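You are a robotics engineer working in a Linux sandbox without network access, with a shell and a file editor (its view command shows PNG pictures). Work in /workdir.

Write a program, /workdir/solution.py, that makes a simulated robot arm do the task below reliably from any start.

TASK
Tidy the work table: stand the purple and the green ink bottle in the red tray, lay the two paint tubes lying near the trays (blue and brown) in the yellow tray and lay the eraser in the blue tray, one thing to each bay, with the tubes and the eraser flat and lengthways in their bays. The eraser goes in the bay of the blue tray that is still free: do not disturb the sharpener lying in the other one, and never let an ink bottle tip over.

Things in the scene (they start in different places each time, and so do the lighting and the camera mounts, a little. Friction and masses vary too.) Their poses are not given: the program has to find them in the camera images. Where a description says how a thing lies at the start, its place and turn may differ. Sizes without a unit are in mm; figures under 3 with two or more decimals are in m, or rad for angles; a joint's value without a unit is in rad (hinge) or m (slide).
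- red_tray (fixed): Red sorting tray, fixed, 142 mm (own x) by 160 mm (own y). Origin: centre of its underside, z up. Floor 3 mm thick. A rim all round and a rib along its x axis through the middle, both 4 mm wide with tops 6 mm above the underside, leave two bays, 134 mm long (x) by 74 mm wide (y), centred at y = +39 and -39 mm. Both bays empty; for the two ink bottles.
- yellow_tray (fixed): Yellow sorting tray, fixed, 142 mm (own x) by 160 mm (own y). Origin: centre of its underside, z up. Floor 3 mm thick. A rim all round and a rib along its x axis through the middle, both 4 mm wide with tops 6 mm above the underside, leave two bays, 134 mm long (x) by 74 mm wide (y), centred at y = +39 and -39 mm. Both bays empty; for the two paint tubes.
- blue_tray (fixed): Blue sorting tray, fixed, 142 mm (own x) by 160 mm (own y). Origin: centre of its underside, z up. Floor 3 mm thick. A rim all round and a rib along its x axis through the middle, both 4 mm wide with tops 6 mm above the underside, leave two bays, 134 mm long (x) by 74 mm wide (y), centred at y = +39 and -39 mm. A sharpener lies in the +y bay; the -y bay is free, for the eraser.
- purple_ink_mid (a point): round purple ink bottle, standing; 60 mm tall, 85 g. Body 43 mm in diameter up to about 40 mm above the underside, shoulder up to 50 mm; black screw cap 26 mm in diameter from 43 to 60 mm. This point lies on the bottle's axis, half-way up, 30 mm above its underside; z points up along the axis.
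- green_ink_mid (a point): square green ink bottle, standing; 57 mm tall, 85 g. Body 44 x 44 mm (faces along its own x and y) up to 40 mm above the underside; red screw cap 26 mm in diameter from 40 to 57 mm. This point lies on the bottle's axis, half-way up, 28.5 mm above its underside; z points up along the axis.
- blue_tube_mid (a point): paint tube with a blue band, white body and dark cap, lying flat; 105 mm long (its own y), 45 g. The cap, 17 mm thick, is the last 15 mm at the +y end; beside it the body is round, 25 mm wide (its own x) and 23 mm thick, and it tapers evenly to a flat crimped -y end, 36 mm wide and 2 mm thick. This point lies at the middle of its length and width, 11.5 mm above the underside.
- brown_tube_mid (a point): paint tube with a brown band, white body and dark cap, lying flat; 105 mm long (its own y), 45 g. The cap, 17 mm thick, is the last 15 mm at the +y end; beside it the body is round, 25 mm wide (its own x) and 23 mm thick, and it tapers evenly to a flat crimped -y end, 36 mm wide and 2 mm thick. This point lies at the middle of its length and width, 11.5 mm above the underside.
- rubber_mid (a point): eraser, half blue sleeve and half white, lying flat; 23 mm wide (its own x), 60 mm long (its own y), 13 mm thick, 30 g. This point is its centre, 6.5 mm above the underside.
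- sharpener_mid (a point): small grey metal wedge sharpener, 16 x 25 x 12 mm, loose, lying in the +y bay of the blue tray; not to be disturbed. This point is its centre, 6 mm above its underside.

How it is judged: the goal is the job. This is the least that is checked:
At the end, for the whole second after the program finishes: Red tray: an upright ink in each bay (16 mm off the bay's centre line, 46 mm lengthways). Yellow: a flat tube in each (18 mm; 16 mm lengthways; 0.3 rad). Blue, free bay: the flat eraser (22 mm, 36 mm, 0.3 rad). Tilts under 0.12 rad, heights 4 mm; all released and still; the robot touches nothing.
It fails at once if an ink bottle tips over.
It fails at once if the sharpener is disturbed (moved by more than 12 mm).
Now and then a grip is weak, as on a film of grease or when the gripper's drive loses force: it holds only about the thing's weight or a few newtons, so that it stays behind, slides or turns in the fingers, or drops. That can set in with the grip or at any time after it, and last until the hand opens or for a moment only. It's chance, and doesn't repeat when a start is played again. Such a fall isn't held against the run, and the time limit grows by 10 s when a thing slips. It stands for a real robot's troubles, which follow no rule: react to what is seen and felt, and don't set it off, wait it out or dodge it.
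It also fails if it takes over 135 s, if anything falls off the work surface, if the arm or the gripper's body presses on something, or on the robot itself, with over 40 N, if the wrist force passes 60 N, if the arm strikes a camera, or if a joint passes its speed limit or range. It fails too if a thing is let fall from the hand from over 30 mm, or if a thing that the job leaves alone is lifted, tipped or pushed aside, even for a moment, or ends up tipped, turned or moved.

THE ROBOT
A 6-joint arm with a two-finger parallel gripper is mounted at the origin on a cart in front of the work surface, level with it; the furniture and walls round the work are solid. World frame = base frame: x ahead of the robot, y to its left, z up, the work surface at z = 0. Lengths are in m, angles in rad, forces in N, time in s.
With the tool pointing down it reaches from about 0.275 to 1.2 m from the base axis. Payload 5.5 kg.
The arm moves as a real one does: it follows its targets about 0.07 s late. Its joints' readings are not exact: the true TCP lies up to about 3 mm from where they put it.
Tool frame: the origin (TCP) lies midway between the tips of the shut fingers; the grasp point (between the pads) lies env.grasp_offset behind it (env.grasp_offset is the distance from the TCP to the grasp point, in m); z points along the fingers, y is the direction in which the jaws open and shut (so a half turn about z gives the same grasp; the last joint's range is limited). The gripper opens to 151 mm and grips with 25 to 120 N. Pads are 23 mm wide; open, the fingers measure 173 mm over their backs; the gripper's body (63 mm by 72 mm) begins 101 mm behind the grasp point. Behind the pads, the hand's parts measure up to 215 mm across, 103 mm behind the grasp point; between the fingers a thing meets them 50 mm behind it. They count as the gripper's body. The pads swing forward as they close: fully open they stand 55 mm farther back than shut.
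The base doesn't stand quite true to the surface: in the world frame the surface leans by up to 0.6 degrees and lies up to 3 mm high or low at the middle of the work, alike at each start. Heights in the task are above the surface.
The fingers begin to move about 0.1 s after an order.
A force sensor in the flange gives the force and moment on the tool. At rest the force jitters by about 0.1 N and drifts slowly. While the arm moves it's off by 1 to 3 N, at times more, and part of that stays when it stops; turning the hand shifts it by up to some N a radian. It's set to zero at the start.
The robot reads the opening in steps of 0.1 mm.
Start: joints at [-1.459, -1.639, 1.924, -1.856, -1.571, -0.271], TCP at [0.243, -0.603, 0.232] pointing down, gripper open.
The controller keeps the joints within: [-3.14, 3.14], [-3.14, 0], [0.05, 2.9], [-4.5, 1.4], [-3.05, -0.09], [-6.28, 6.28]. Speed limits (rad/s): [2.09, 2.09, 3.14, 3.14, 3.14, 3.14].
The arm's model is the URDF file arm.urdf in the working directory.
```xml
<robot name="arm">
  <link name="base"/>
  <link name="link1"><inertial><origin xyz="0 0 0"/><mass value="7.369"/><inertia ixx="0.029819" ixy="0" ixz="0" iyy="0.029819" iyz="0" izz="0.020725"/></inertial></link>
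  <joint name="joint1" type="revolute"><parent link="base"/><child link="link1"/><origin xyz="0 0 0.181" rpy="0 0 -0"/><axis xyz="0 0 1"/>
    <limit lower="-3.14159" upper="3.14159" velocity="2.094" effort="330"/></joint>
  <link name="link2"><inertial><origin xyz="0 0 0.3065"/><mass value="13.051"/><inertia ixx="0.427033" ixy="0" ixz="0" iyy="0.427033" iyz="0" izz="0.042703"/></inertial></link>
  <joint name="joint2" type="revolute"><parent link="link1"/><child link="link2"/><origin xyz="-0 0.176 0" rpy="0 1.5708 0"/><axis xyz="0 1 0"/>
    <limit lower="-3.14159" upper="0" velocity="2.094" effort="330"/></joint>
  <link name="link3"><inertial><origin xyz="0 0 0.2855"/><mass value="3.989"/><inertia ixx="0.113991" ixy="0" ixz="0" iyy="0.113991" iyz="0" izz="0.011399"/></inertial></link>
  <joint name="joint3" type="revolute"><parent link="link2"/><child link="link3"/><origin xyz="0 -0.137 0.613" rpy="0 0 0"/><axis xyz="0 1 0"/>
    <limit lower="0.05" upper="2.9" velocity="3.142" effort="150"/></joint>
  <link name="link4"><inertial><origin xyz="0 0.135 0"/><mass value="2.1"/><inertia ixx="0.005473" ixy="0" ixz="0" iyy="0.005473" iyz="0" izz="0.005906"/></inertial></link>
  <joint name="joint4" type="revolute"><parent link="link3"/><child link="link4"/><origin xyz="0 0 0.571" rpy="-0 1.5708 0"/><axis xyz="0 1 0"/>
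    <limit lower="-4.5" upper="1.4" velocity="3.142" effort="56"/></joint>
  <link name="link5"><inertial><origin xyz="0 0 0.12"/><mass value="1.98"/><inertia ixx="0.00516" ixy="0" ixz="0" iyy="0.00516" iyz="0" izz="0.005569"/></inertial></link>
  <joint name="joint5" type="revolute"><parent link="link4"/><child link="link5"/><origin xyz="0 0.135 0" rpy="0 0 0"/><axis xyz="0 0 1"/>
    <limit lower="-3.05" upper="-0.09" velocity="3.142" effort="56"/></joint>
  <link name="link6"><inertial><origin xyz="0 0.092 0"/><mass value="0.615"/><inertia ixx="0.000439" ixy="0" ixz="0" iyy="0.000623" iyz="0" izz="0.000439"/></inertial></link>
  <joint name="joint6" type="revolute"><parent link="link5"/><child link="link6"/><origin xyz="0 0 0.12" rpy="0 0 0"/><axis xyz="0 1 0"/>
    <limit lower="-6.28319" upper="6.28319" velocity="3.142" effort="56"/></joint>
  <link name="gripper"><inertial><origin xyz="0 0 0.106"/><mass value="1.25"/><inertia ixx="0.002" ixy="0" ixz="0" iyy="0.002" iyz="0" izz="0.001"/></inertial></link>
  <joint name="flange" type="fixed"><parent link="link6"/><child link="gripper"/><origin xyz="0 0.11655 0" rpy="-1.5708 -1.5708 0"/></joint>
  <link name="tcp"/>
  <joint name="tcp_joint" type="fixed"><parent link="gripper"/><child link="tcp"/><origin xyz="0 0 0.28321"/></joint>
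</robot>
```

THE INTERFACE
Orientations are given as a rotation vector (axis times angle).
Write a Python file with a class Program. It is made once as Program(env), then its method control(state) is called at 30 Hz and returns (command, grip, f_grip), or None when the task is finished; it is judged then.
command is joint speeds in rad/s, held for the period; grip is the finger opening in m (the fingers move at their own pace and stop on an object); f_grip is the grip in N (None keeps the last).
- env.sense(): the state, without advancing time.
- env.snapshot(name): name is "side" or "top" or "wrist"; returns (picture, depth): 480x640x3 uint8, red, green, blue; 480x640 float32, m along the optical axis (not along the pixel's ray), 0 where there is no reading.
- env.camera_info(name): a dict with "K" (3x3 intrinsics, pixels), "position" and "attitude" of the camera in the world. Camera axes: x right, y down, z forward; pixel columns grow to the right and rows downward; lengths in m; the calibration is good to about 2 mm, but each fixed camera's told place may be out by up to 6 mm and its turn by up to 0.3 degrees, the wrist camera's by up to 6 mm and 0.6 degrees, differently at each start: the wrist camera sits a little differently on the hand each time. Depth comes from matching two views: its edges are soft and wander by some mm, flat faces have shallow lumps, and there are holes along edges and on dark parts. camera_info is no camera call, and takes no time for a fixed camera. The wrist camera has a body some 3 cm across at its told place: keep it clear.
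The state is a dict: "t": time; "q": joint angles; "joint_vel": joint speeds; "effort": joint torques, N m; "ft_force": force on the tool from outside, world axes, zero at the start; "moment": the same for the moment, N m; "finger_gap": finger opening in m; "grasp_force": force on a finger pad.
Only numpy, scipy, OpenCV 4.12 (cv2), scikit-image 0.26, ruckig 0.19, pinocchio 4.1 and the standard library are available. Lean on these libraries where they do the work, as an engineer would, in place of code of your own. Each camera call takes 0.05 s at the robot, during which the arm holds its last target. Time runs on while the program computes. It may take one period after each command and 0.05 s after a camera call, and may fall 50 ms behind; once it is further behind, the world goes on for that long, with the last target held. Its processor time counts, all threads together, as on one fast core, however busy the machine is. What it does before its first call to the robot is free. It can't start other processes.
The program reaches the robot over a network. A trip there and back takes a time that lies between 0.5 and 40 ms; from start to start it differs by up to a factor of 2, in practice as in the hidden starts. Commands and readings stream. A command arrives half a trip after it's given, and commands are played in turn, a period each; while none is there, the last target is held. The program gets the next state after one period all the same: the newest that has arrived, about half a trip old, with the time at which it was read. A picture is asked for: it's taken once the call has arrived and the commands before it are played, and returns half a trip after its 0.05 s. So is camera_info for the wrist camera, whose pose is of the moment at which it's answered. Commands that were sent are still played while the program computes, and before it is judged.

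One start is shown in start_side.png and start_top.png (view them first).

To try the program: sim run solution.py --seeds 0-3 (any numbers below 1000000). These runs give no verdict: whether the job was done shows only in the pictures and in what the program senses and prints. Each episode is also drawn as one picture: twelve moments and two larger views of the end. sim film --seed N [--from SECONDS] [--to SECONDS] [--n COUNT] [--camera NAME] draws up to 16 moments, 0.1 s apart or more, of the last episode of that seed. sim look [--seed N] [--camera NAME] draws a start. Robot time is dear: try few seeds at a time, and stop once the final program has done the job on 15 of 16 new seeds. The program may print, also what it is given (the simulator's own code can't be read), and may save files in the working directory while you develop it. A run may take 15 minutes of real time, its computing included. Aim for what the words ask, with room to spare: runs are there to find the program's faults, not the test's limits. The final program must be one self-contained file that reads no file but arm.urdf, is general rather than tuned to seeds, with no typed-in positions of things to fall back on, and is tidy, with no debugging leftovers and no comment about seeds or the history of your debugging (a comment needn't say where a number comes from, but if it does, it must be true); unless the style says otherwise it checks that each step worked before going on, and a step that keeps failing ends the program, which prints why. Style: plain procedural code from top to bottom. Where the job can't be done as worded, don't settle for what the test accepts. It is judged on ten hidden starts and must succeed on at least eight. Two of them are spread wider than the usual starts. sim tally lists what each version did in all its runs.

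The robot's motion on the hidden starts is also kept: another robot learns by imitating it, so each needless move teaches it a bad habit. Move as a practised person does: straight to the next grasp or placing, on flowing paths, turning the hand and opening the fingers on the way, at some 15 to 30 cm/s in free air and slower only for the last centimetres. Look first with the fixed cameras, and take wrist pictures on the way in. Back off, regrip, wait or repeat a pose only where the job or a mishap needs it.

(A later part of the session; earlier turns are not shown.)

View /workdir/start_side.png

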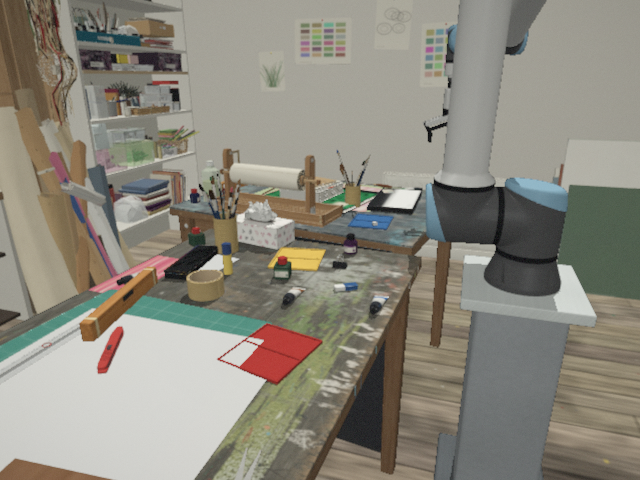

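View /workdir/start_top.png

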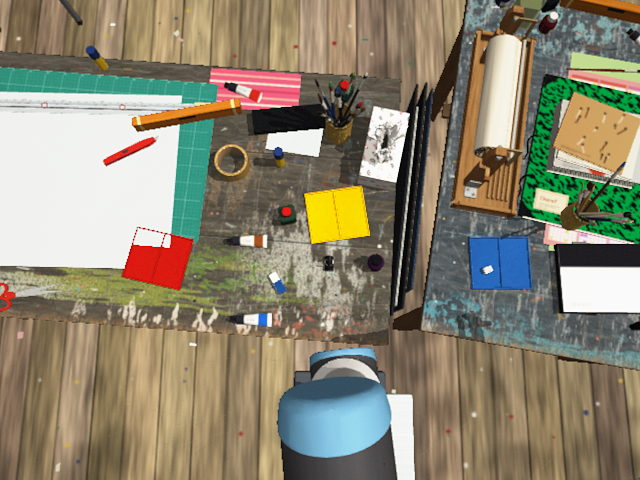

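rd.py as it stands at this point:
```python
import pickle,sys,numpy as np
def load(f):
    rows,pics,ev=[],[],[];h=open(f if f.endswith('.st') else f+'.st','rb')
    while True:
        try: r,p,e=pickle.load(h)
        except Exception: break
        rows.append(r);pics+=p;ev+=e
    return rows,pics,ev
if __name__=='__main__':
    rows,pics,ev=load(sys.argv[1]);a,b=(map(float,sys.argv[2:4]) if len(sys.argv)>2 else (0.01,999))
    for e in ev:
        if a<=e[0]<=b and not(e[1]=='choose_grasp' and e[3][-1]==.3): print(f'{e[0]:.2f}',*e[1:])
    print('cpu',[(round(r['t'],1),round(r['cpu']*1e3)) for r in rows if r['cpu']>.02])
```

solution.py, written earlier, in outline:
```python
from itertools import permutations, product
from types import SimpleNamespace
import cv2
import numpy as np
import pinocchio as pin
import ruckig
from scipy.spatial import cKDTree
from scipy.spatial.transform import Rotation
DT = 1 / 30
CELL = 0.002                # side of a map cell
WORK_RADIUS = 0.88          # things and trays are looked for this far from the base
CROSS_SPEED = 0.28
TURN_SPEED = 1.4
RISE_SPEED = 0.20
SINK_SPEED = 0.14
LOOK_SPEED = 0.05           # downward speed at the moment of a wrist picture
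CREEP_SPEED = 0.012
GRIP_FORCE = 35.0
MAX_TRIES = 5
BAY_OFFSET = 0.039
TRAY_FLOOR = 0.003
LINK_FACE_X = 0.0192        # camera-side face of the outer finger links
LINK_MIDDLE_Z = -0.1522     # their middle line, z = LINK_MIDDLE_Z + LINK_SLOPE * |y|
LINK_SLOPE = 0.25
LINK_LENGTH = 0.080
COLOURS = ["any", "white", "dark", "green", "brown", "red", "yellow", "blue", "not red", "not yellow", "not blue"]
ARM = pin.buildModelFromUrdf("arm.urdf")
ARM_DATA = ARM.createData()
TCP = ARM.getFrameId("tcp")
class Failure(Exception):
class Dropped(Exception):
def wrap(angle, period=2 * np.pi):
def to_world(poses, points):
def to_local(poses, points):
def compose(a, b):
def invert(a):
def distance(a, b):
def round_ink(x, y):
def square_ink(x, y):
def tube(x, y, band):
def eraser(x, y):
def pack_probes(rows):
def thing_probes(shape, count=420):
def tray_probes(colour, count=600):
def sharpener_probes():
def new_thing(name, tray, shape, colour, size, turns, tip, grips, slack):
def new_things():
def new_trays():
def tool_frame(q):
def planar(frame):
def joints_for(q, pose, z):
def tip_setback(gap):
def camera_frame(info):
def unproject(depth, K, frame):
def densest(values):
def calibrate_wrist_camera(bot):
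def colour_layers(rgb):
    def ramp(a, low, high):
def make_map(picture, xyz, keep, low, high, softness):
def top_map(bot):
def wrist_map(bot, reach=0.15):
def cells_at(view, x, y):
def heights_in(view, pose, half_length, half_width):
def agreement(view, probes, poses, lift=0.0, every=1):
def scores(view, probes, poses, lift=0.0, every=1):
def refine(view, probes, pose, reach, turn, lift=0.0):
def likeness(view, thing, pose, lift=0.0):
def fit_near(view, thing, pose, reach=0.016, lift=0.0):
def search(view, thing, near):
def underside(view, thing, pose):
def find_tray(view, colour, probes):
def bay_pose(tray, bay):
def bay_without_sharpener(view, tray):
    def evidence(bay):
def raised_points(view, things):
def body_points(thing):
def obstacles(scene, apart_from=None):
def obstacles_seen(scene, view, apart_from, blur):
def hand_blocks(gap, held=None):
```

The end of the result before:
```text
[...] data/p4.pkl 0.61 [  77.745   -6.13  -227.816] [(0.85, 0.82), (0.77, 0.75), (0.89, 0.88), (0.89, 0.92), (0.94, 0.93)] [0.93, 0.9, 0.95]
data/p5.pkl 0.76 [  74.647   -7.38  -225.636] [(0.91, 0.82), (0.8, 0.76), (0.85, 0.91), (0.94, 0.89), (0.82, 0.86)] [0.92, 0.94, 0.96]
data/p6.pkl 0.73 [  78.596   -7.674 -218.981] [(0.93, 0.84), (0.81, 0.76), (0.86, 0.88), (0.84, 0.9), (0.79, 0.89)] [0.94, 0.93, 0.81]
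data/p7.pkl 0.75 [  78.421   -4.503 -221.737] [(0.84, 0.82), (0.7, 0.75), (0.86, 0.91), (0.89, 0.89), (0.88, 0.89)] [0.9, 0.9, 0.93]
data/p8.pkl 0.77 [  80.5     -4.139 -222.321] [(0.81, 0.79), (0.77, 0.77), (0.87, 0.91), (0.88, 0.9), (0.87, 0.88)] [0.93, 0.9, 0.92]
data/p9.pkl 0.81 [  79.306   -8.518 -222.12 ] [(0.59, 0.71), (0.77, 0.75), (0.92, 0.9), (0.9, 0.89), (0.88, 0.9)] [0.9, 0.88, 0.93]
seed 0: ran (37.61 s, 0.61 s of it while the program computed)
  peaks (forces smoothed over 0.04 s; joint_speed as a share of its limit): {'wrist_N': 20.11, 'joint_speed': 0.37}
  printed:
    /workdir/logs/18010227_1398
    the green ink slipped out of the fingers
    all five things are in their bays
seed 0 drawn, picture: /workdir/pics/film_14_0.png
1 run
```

```bash
cd /workdir; python rd.py logs/18010227_1398; cat > plot.py <<'E'
import sys,cv2,numpy as np
from rd import load
import solution as S
rows,_,_=load(sys.argv[1]);a,b=(map(float,sys.argv[2:4]) if len(sys.argv)>2 else (0,999))
rows=[r for r in rows if a<=r['t']<=b];t=np.array([r['t'] for r in rows]);p=np.array([S.tool_frame(r['q'])[:3,3] for r in rows])
v=np.gradient(p,t,axis=0)
ch=[('z',[p[:,2]],0,.25),('speed/vxy',[np.linalg.norm(v,axis=1),np.linalg.norm(v[:,:2],axis=1)],0,.35),('gap',[[r['finger_gap'] for r in rows]],0,.1),('grip',[[r['grasp_force'] for r in rows]],0,50),('Fz',[[r['ft_force'][2] for r in rows]],-10,25),('yaw',[[r['cmd'][2] for r in rows]],-4,4)]
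im=np.full((170*len(ch),1900,3),255,'u1');X=(t-t[0])/(t[-1]-t[0])*1880+10
for s in range(int(t[0])+1,int(t[-1])+1):
    x=int(np.interp(s,t,X));cv2.line(im,(x,0),(x,2000),(225,225,225));cv2.putText(im,str(s),(x,im.shape[0]-4),0,.4,(0,0,0))
for k,(n,ys,lo,hi) in enumerate(ch):
    cv2.putText(im,f'{n} {lo}..{hi}',(5,170*k+14),0,.5,(0,0,0));cv2.line(im,(0,170*k+165),(1900,170*k+165),(150,150,150))
    for y,c in zip(ys,[(200,0,0),(0,0,220)]): cv2.polylines(im,[np.int32(np.c_[X,170*k+165-(np.array(y)-lo)/(hi-lo)*160])],False,c)
cv2.imwrite('m.png',im)
E
python plot.py logs/18010227_1398
```

View /workdir/pics/film_14_0.png

View /workdir/m.png

```text
3.12 wrist_map 28 ([0.4298, -0.0521, -0.5266], 0.1095, 2)
3.12 likeness 0 ('green ink', [0.4252, -0.0474, 1.0781], 0.9861)
3.12 align_scene 0 [-0.0053, 0.003]
3.12 choose_grasp 8 ('green ink', [0.4252, -0.0474, -0.4927], 0.068, 0.3452, 3.0)
3.12 underside 0 (-0.0016, -0.0019)
4.54 choose_spot 2 [0.5111, 0.4838, -0.2522]
5.14 choose_next 0 green ink
5.14 choose_grasp 8 ('green ink', [0.4253, -0.0454, -0.4919], 0.068, 0.3449, 0.5)
6.78 wrist_map 50 ([0.4259, -0.0438, -0.4765], 0.1395, 3)
6.78 likeness 0 ('green ink', [0.4278, -0.0356, 1.0414], 0.9722)
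6.78 likeness 0 ('green ink', [0.4278, -0.039, 1.3541], 0.8333)
6.78 likeness 0 ('green ink', [0.4271, -0.036, -0.312], 0.971)
6.78 choose_grasp 8 ('green ink', [0.4278, -0.0356, -0.5294], 0.068, 0.3439, 3.0)
6.78 underside 0 (-0.0019, -0.0061)
8.32 choose_spot 0 [0.5111, 0.4838, -0.2522]
10.89 wrist_map 38 ([0.509, 0.4816, -0.2611], 0.0439, 4)
10.89 bay_floor 0 ([0.5082, 0.4824, 2.9087], -0.0007)
10.89 underside 0 (0.0328, -0.0062)
10.89 likeness 0 ('green ink', [0.5104, 0.4816, 1.2057], 0.9143)
10.89 underside 0 (0.0328, -0.0021)
10.89 choose_spot 4 [0.5068, 0.4822, -0.1289]
12.21 wrist_map 28 ([0.5068, 0.4822, -0.1289], 0.0106, 5)
12.21 likeness 0 ('green ink', [0.5073, 0.4819, 1.4112], 0.9583)
12.21 underside 0 (-0.0011, -0.0012)
12.21 bay_floor 4 ([0.5082, 0.4824, 2.9087], -0.0008)
12.21 choose_next 52 purple ink
12.21 choose_grasp 16 ('purple ink', [0.5967, 0.28, 0.0], 0.067, 0.0298, 0.5)
13.93 wrist_map 24 ([0.5959, 0.2814, -0.0015], 0.1124, 6)
13.93 likeness 0 ('purple ink', [0.5947, 0.28, 0.0], 1.0)
13.93 choose_grasp 4 ('purple ink', [0.5947, 0.28, -0.0], 0.067, 0.5717, 3.0)
13.93 underside 0 (-0.0024, -0.0637)
15.34 choose_spot 8 [0.4902, 0.4065, 0.8143]
16.57 wrist_map 37 ([0.4912, 0.4051, 0.8052], 0.0434, 7)
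16.57 bay_floor 0 ([0.4894, 0.4045, 2.8953], -0.0008)
16.57 underside 4 (0.0309, -0.03)
16.57 likeness 0 ('purple ink', [0.492, 0.4069, 0.8052], 0.9545)
16.57 underside 0 (0.0309, -0.0327)
16.57 choose_spot 4 [0.4886, 0.4027, 0.8009]
17.56 wrist_map 32 ([0.4886, 0.4027, 0.8009], 0.0119, 8)
17.56 likeness 0 ('purple ink', [0.4895, 0.4048, 0.8009], 1.0)
17.56 underside 0 (-0.0009, -0.0404)
17.56 bay_floor 0 ([0.4894, 0.4045, 2.8953], -0.0008)
17.56 choose_next 40 blue tube
17.56 choose_grasp 15 ('blue tube', [0.4902, 0.1962, 0.3364], 0.055, 0.0571, 0.5)
19.32 wrist_map 33 ([0.4901, 0.1983, 0.3412], 0.0755, 9)
19.32 likeness 0 ('blue tube', [0.4753, 0.1887, 0.3644], 0.9794)
19.32 choose_grasp 4 ('blue tube', [0.4865, 0.193, 0.3644], 0.055, 0.0515, 3.0)
19.32 underside 0 (-0.0035, 0.0083)
20.57 choose_spot 14 [0.641, -0.0171, 0.0947]
22.14 wrist_map 37 ([0.64, -0.0159, 0.0962], 0.0506, 10)
22.14 bay_floor 4 ([0.6288, -0.0244, 0.1101], 0.0033)
22.14 underside 0 (0.0475, -0.0055)
22.14 likeness 0 ('blue tube', [0.6286, -0.0173, 0.0802], 0.9939)
22.14 underside 0 (0.0476, -0.0072)
22.14 choose_spot 0 [0.6401, -0.0226, 0.1261]
23.30 wrist_map 37 ([0.6401, -0.0226, 0.1261], 0.0065, 11)
23.30 likeness 0 ('blue tube', [0.6299, -0.0234, 0.1061], 0.9127)
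23.30 underside 0 (0.0025, 0.0002)
23.30 bay_floor 4 ([0.6288, -0.0244, 0.1101], 0.0033)
23.30 choose_next 23 brown tube
23.30 choose_grasp 11 ('brown tube', [0.6752, 0.1727, -0.3462], 0.055, 0.0458, 0.5)
24.87 wrist_map 36 ([0.6747, 0.1707, -0.3404], 0.0755, 12)
24.87 likeness 0 ('brown tube', [0.6606, 0.1783, 5.973], 0.9366)
24.87 choose_grasp 3 ('brown tube', [0.672, 0.1746, -0.3102], 0.055, 0.0489, 3.0)
24.87 underside 0 (-0.0019, 0.0072)
26.08 choose_spot 3 [0.6322, 0.0545, 0.1101]
27.22 wrist_map 39 ([0.6344, 0.057, 0.0931], 0.0503, 13)
27.22 bay_floor 0 ([0.6215, 0.0516, 0.0946], 0.0025)
27.22 underside 0 (0.0472, 0.0014)
27.22 likeness 0 ('brown tube', [0.622, 0.0546, 6.4043], 0.9818)
27.22 underside 0 (0.047, 0.0037)
27.22 choose_spot 4 [0.6339, 0.0537, 0.0666]
28.33 wrist_map 29 ([0.6339, 0.0537, 0.0666], 0.006, 14)
28.33 likeness 0 ('brown tube', [0.6223, 0.0527, 6.3498], 0.9271)
28.33 underside 0 (0.0016, 0.0058)
28.33 bay_floor 0 ([0.6215, 0.0516, 0.0946], 0.0027)
28.33 choose_next 13 eraser
28.33 choose_grasp 12 ('eraser', [0.3794, 0.2151, 0.7249], 0.047, 0.3625, 0.5)
30.19 wrist_map 30 ([0.3805, 0.2143, 0.7215], 0.0655, 15)
30.19 likeness 0 ('eraser', [0.3763, 0.2098, 0.7582], 0.9661)
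30.19 choose_grasp 0 ('eraser', [0.3763, 0.2098, 0.7582], 0.047, 0.3549, 3.0)
30.19 underside 0 (-0.004, -0.0056)
31.38 choose_spot 0 [0.3865, -0.4318, -0.2534]
34.38 wrist_map 39 ([0.3861, -0.4302, -0.243], 0.0496, 16)
34.38 bay_floor 0 ([0.3871, -0.4325, 2.883], 0.0051)
34.38 underside 0 (0.0469, -0.0104)
34.38 likeness 0 ('eraser', [0.3861, -0.4302, -0.251], 0.9313)
34.38 underside 0 (0.0469, -0.0102)
34.38 choose_spot 0 [0.3871, -0.4325, -0.2506]
35.39 wrist_map 37 ([0.3871, -0.4325, -0.2506], 0.008, 17)
35.39 likeness 0 ('eraser', [0.3874, -0.4325, -0.2746], 0.9897)
35.39 underside 0 (0.0048, 0.0065)
35.39 bay_floor 0 ([0.3871, -0.4325, 2.883], 0.0052)
cpu [(0.0, 758), (3.1, 44), (6.8, 82), (10.9, 58), (12.2, 108), (13.9, 36), (16.6, 49), (17.6, 96), (19.3, 45), (20.6, 22), (22.1, 57), (23.3, 92), (24.9, 53), (27.2, 59), (28.3, 65), (30.2, 42), (34.4, 55), (35.4, 45)]
```

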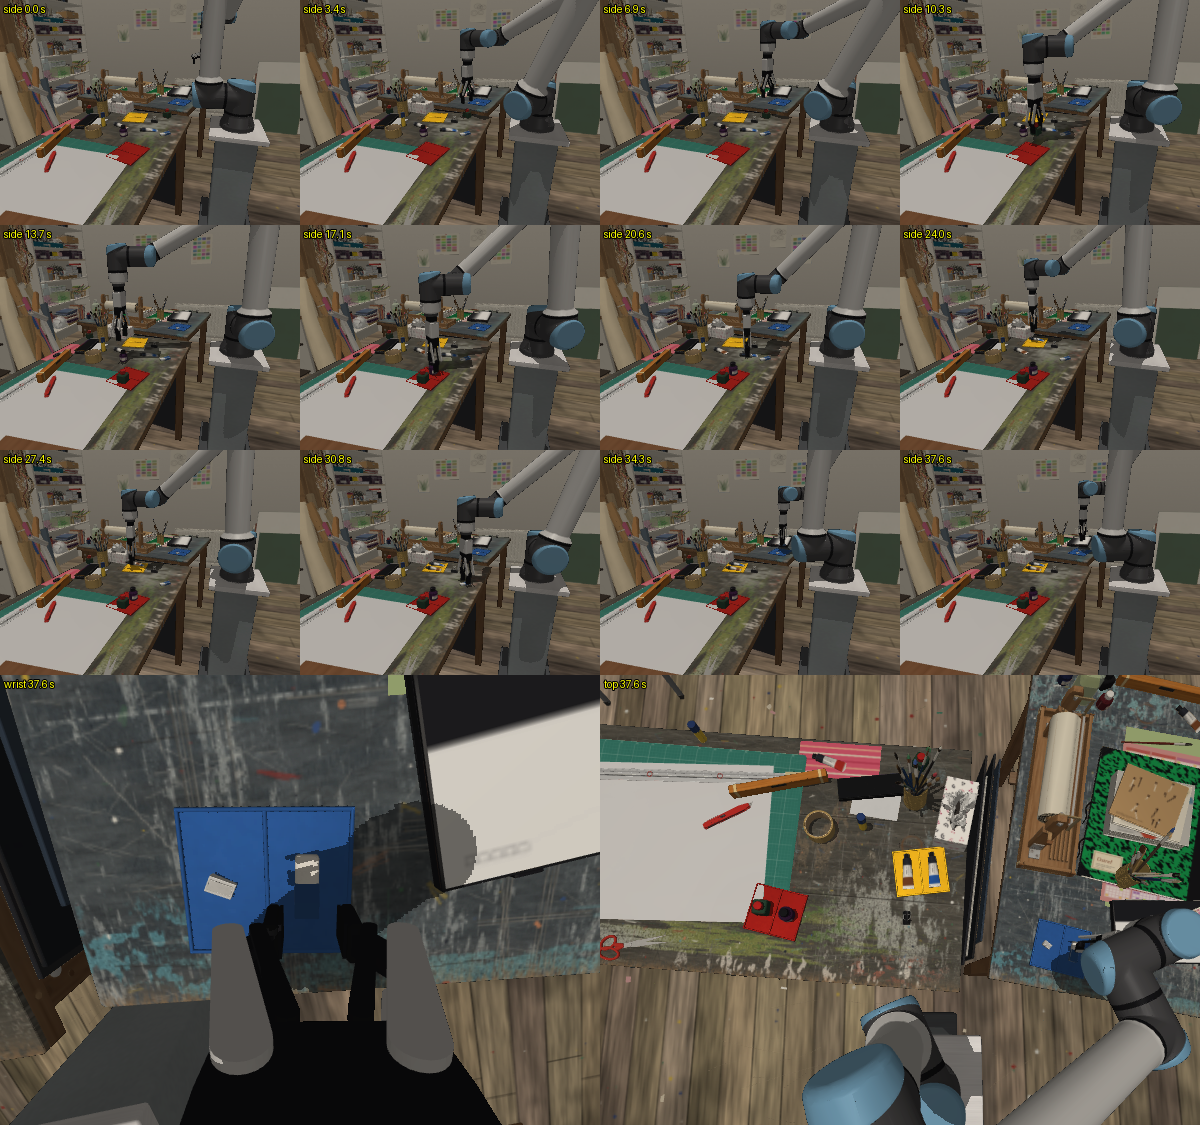

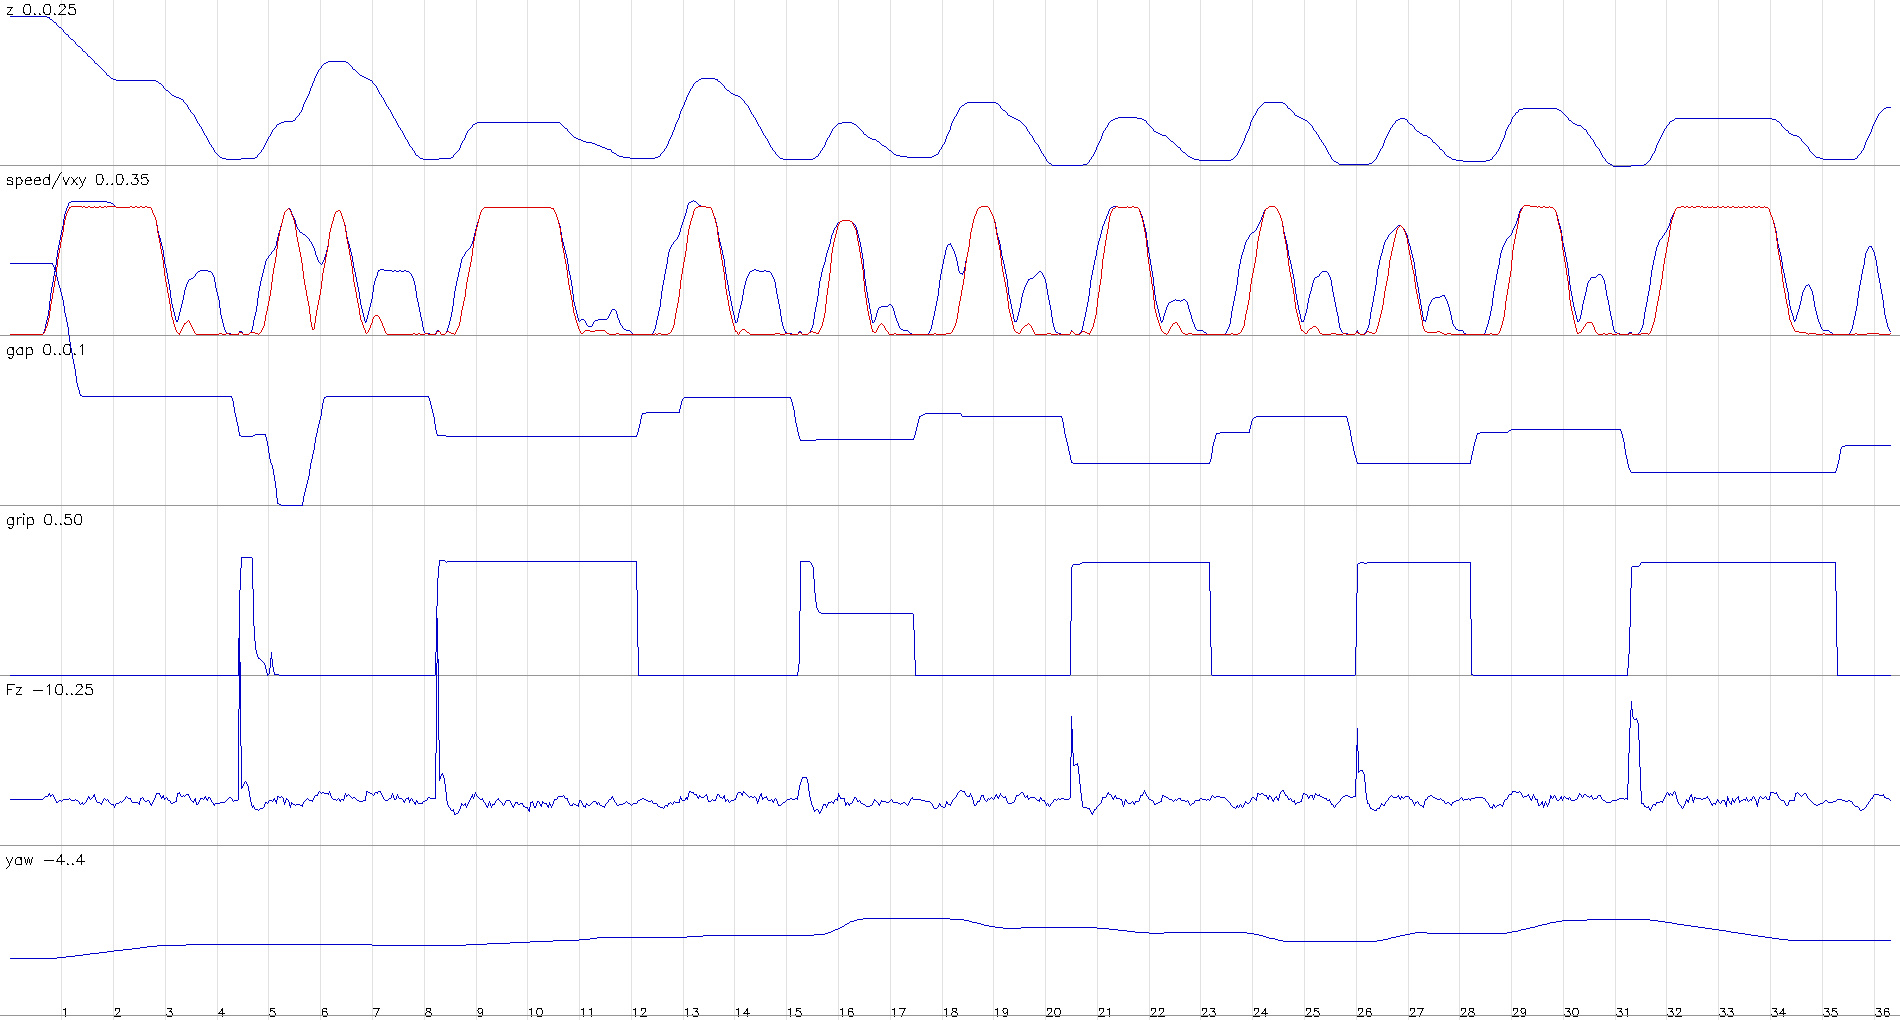

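```bash
cd /workdir; cat > tr.py <<'E'
import sys,numpy as np
from rd import load
import solution as S
np.set_printoptions(precision=1,suppress=True,linewidth=160)
rows,_,_=load(sys.argv[1])
for a,b in zip(sys.argv[2::2],sys.argv[3::2]):
  print()
  for r in rows:
    if float(a)<=r['t']<=float(b): print(f"{r['t']:.2f}",S.tool_frame(r['q'])[:3,3]*1e3,f"gap {r['finger_gap']*1e3:.1f} cmd {r['gapc']*1e3:.0f} F {r['grasp_force']:.1f}",r['ft_force'],r['held'])
E
python tr.py logs/18010227_1398 4.25 5.25 15.2 15.8
cat > vw.py <<'E'
import sys,numpy as np,cv2
from types import SimpleNamespace as NS
from rd import load
import solution as S
def views(f):
    rows,pics,ev=load(f)
    class E:
        def snapshot(s,n): return s.p['pic']
        def camera_info(s,n): return s.p['info']
        def sense(s): return s.p['after']
    e=E();e.p=pics[0];bot=S.new_bot(e,pics[0]['before']);S.calibrate_wrist_camera(bot)
    def get(k,reach=.15):
        e.p=pics[k];bot.state=pics[k]['before'];return S.wrist_map(bot,reach) if pics[k]['cam']=='wrist' else S.top_map(bot)
    return get,pics,ev
if __name__=='__main__':
    get,pics,ev=views(sys.argv[1]);out=[]
    for k in map(int,sys.argv[2:]):
        v=get(k,.08);h=v.height.reshape(v.size);c=cv2.applyColorMap(np.uint8(np.clip(np.nan_to_num(h)/.11,0,1)*255),cv2.COLORMAP_TURBO);c[np.isnan(h)]=0
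        out.append(np.vstack([pics[k]['pic'][0][40:440,120:520,::-1],cv2.resize(c[::-1,::-1],(400,400),interpolation=0)]))
    cv2.imwrite('m.png',np.hstack(out))
E
python vw.py logs/18010227_1398 2 3 4 5 10
```

View /workdir/m.png

```text

4.28 [425.1 -47.4   9.2] gap 68.0 cmd 0 F 0.0 [-4.1 -0.4  0.3] 
4.31 [425.2 -47.4   9.2] gap 64.2 cmd 0 F 0.0 [-4.  -0.5 -0.4] 
4.34 [425.2 -47.4   9.2] gap 59.0 cmd 0 F 0.0 [-4.2 -0.5 -0.3] 
4.38 [425.2 -47.4   9.3] gap 53.7 cmd 0 F 0.0 [-4.1 -0.4 -0.2] 
4.41 [425.2 -47.4   9.3] gap 48.4 cmd 0 F 0.0 [-4.1 -0.3 -0.1] 
4.44 [425.2 -47.4   9.3] gap 43.4 cmd 0 F 23.2 [-11.2   8.9  39.3] 
4.47 [425.6 -47.6   9.6] gap 42.8 cmd 0 F 36.8 [-3.6 -0.7  2.4] 
4.51 [425.6 -47.6   9.6] gap 42.8 cmd 0 F 36.7 [-3.6 -0.7  3. ] 
4.54 [425.6 -47.6   9.6] gap 42.8 cmd 0 F 36.8 [-3.9 -0.7  3.8] green ink
4.58 [425.6 -47.6   9.6] gap 42.8 cmd 0 F 36.8 [-3.7 -0.6  3.6] green ink
4.61 [425.6 -47.6   9.6] gap 42.8 cmd 0 F 36.7 [-3.4 -0.8  2.5] green ink
4.64 [425.5 -47.5   9.6] gap 42.8 cmd 0 F 36.6 [-3.6 -1.1 -0. ] green ink
4.67 [425.3 -47.4   9.8] gap 42.8 cmd 0 F 36.4 [-4.3 -0.6 -1.8] green ink
4.71 [425.1 -47.3  10.4] gap 43.5 cmd 0 F 17.7 [-4.4 -0.8 -1.4] green ink
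4.74 [425.  -47.3  11.5] gap 43.8 cmd 0 F 8.2 [-4.3 -0.9 -2.1] green ink
4.78 [424.9 -47.2  13.4] gap 43.8 cmd 0 F 6.1 [-4.6 -1.3 -2.3] green ink
4.81 [424.8 -47.2  16.1] gap 43.8 cmd 0 F 5.2 [-4.6 -0.9 -2.4] green ink
4.84 [424.8 -47.1  19.5] gap 43.8 cmd 0 F 4.7 [-4.6 -1.1 -2. ] green ink
4.88 [424.9 -46.9  23.6] gap 43.8 cmd 0 F 4.2 [-4.7 -1.8 -2.1] green ink
4.91 [425.  -46.3  28.3] gap 43.8 cmd 0 F 3.6 [-4.1 -1.9 -1.5] green ink
4.94 [425.3 -45.4  33.4] gap 43.8 cmd 0 F 2.6 [-4.4 -1.7 -0.7] green ink
4.97 [425.7 -43.8  38.6] gap 38.9 cmd 0 F 0.0 [-4.7 -2.5 -0.8] green ink
5.01 [426.2 -41.5  43.8] gap 30.5 cmd 0 F 0.5 [-3.9 -2.2 -0.3] green ink
5.04 [426.7 -38.5  48.9] gap 25.0 cmd 0 F 6.9 [-4.7 -3.  -0.2] green ink
5.08 [427.5 -34.7  53.5] gap 24.9 cmd 0 F 3.4 [-4.7 -2.9 -0.5] green ink
5.11 [428.3 -30.1  57.5] gap 16.9 cmd 0 F 0.1 [-6.2 -3.1  0.1] green ink
5.14 [429.3 -24.8  60.9] gap 8.3 cmd 0 F 0.1 [-6.3 -3.4 -0.9] 
5.17 [430.4 -18.6  63.5] gap 1.2 cmd 0 F 0.1 [-5.4 -3.9  0.7] 
5.21 [431.5 -11.6  65.3] gap 0.1 cmd 0 F 0.0 [-4.6 -3.2  0.4] 
5.24 [432.7  -4.   66.4] gap 0.0 cmd 0 F 0.0 [-4.  -2.9  0.6] 

15.21 [594.7 280.    8.6] gap 47.4 cmd 0 F 0.0 [-6.9 -2.8 -0.1] 
15.24 [594.7 280.    8.6] gap 42.1 cmd 0 F 4.5 [-7.  -2.7  2.9] 
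15.28 [595.1 280.1   9. ] gap 40.5 cmd 0 F 35.3 [-6.6 -2.5  3.4] 
15.31 [595.1 280.1   9. ] gap 40.5 cmd 0 F 35.5 [-7.6 -2.7  4.7] 
15.34 [595.1 280.1   9. ] gap 40.5 cmd 0 F 35.6 [-7.5 -2.8  4.8] purple ink
15.38 [595.1 280.1   9. ] gap 40.5 cmd 0 F 35.6 [-7.4 -2.7  4.7] purple ink
15.41 [595.1 280.1   9. ] gap 40.5 cmd 0 F 35.6 [-7.1 -2.8  4.3] purple ink
15.44 [595.  280.1   9.1] gap 40.5 cmd 0 F 35.4 [-6.8 -3.2  1.1] purple ink
15.47 [594.8 280.    9.2] gap 40.5 cmd 0 F 35.0 [-7.  -3.2 -0.9] purple ink
15.51 [594.6 280.    9.7] gap 40.5 cmd 0 F 33.2 [-6.9 -3.  -2. ] purple ink
15.54 [594.5 280.   10.9] gap 40.5 cmd 0 F 27.0 [-6.9 -3.2 -2.7] purple ink
15.57 [594.3 279.9  12.7] gap 40.8 cmd 0 F 21.3 [-6.6 -3.5 -2.2] purple ink
15.61 [594.2 279.9  15.3] gap 40.8 cmd 0 F 20.2 [-5.9 -2.8 -2.5] purple ink
15.64 [594.1 280.   18.7] gap 40.8 cmd 0 F 19.4 [-5.1 -3.3 -3.1] purple ink
15.68 [593.9 280.3  22.9] gap 40.8 cmd 0 F 19.2 [-5.1 -3.3 -2.5] purple ink
15.71 [593.4 280.8  27.5] gap 40.9 cmd 0 F 19.2 [-4.9 -3.4 -1. ] purple ink
15.74 [592.5 281.8  32.6] gap 40.9 cmd 0 F 19.2 [-4.6 -3.9 -1.2] purple ink
15.78 [591.  283.5  37.8] gap 40.9 cmd 0 F 19.2 [-5.2 -3.7 -1.7] purple ink
```

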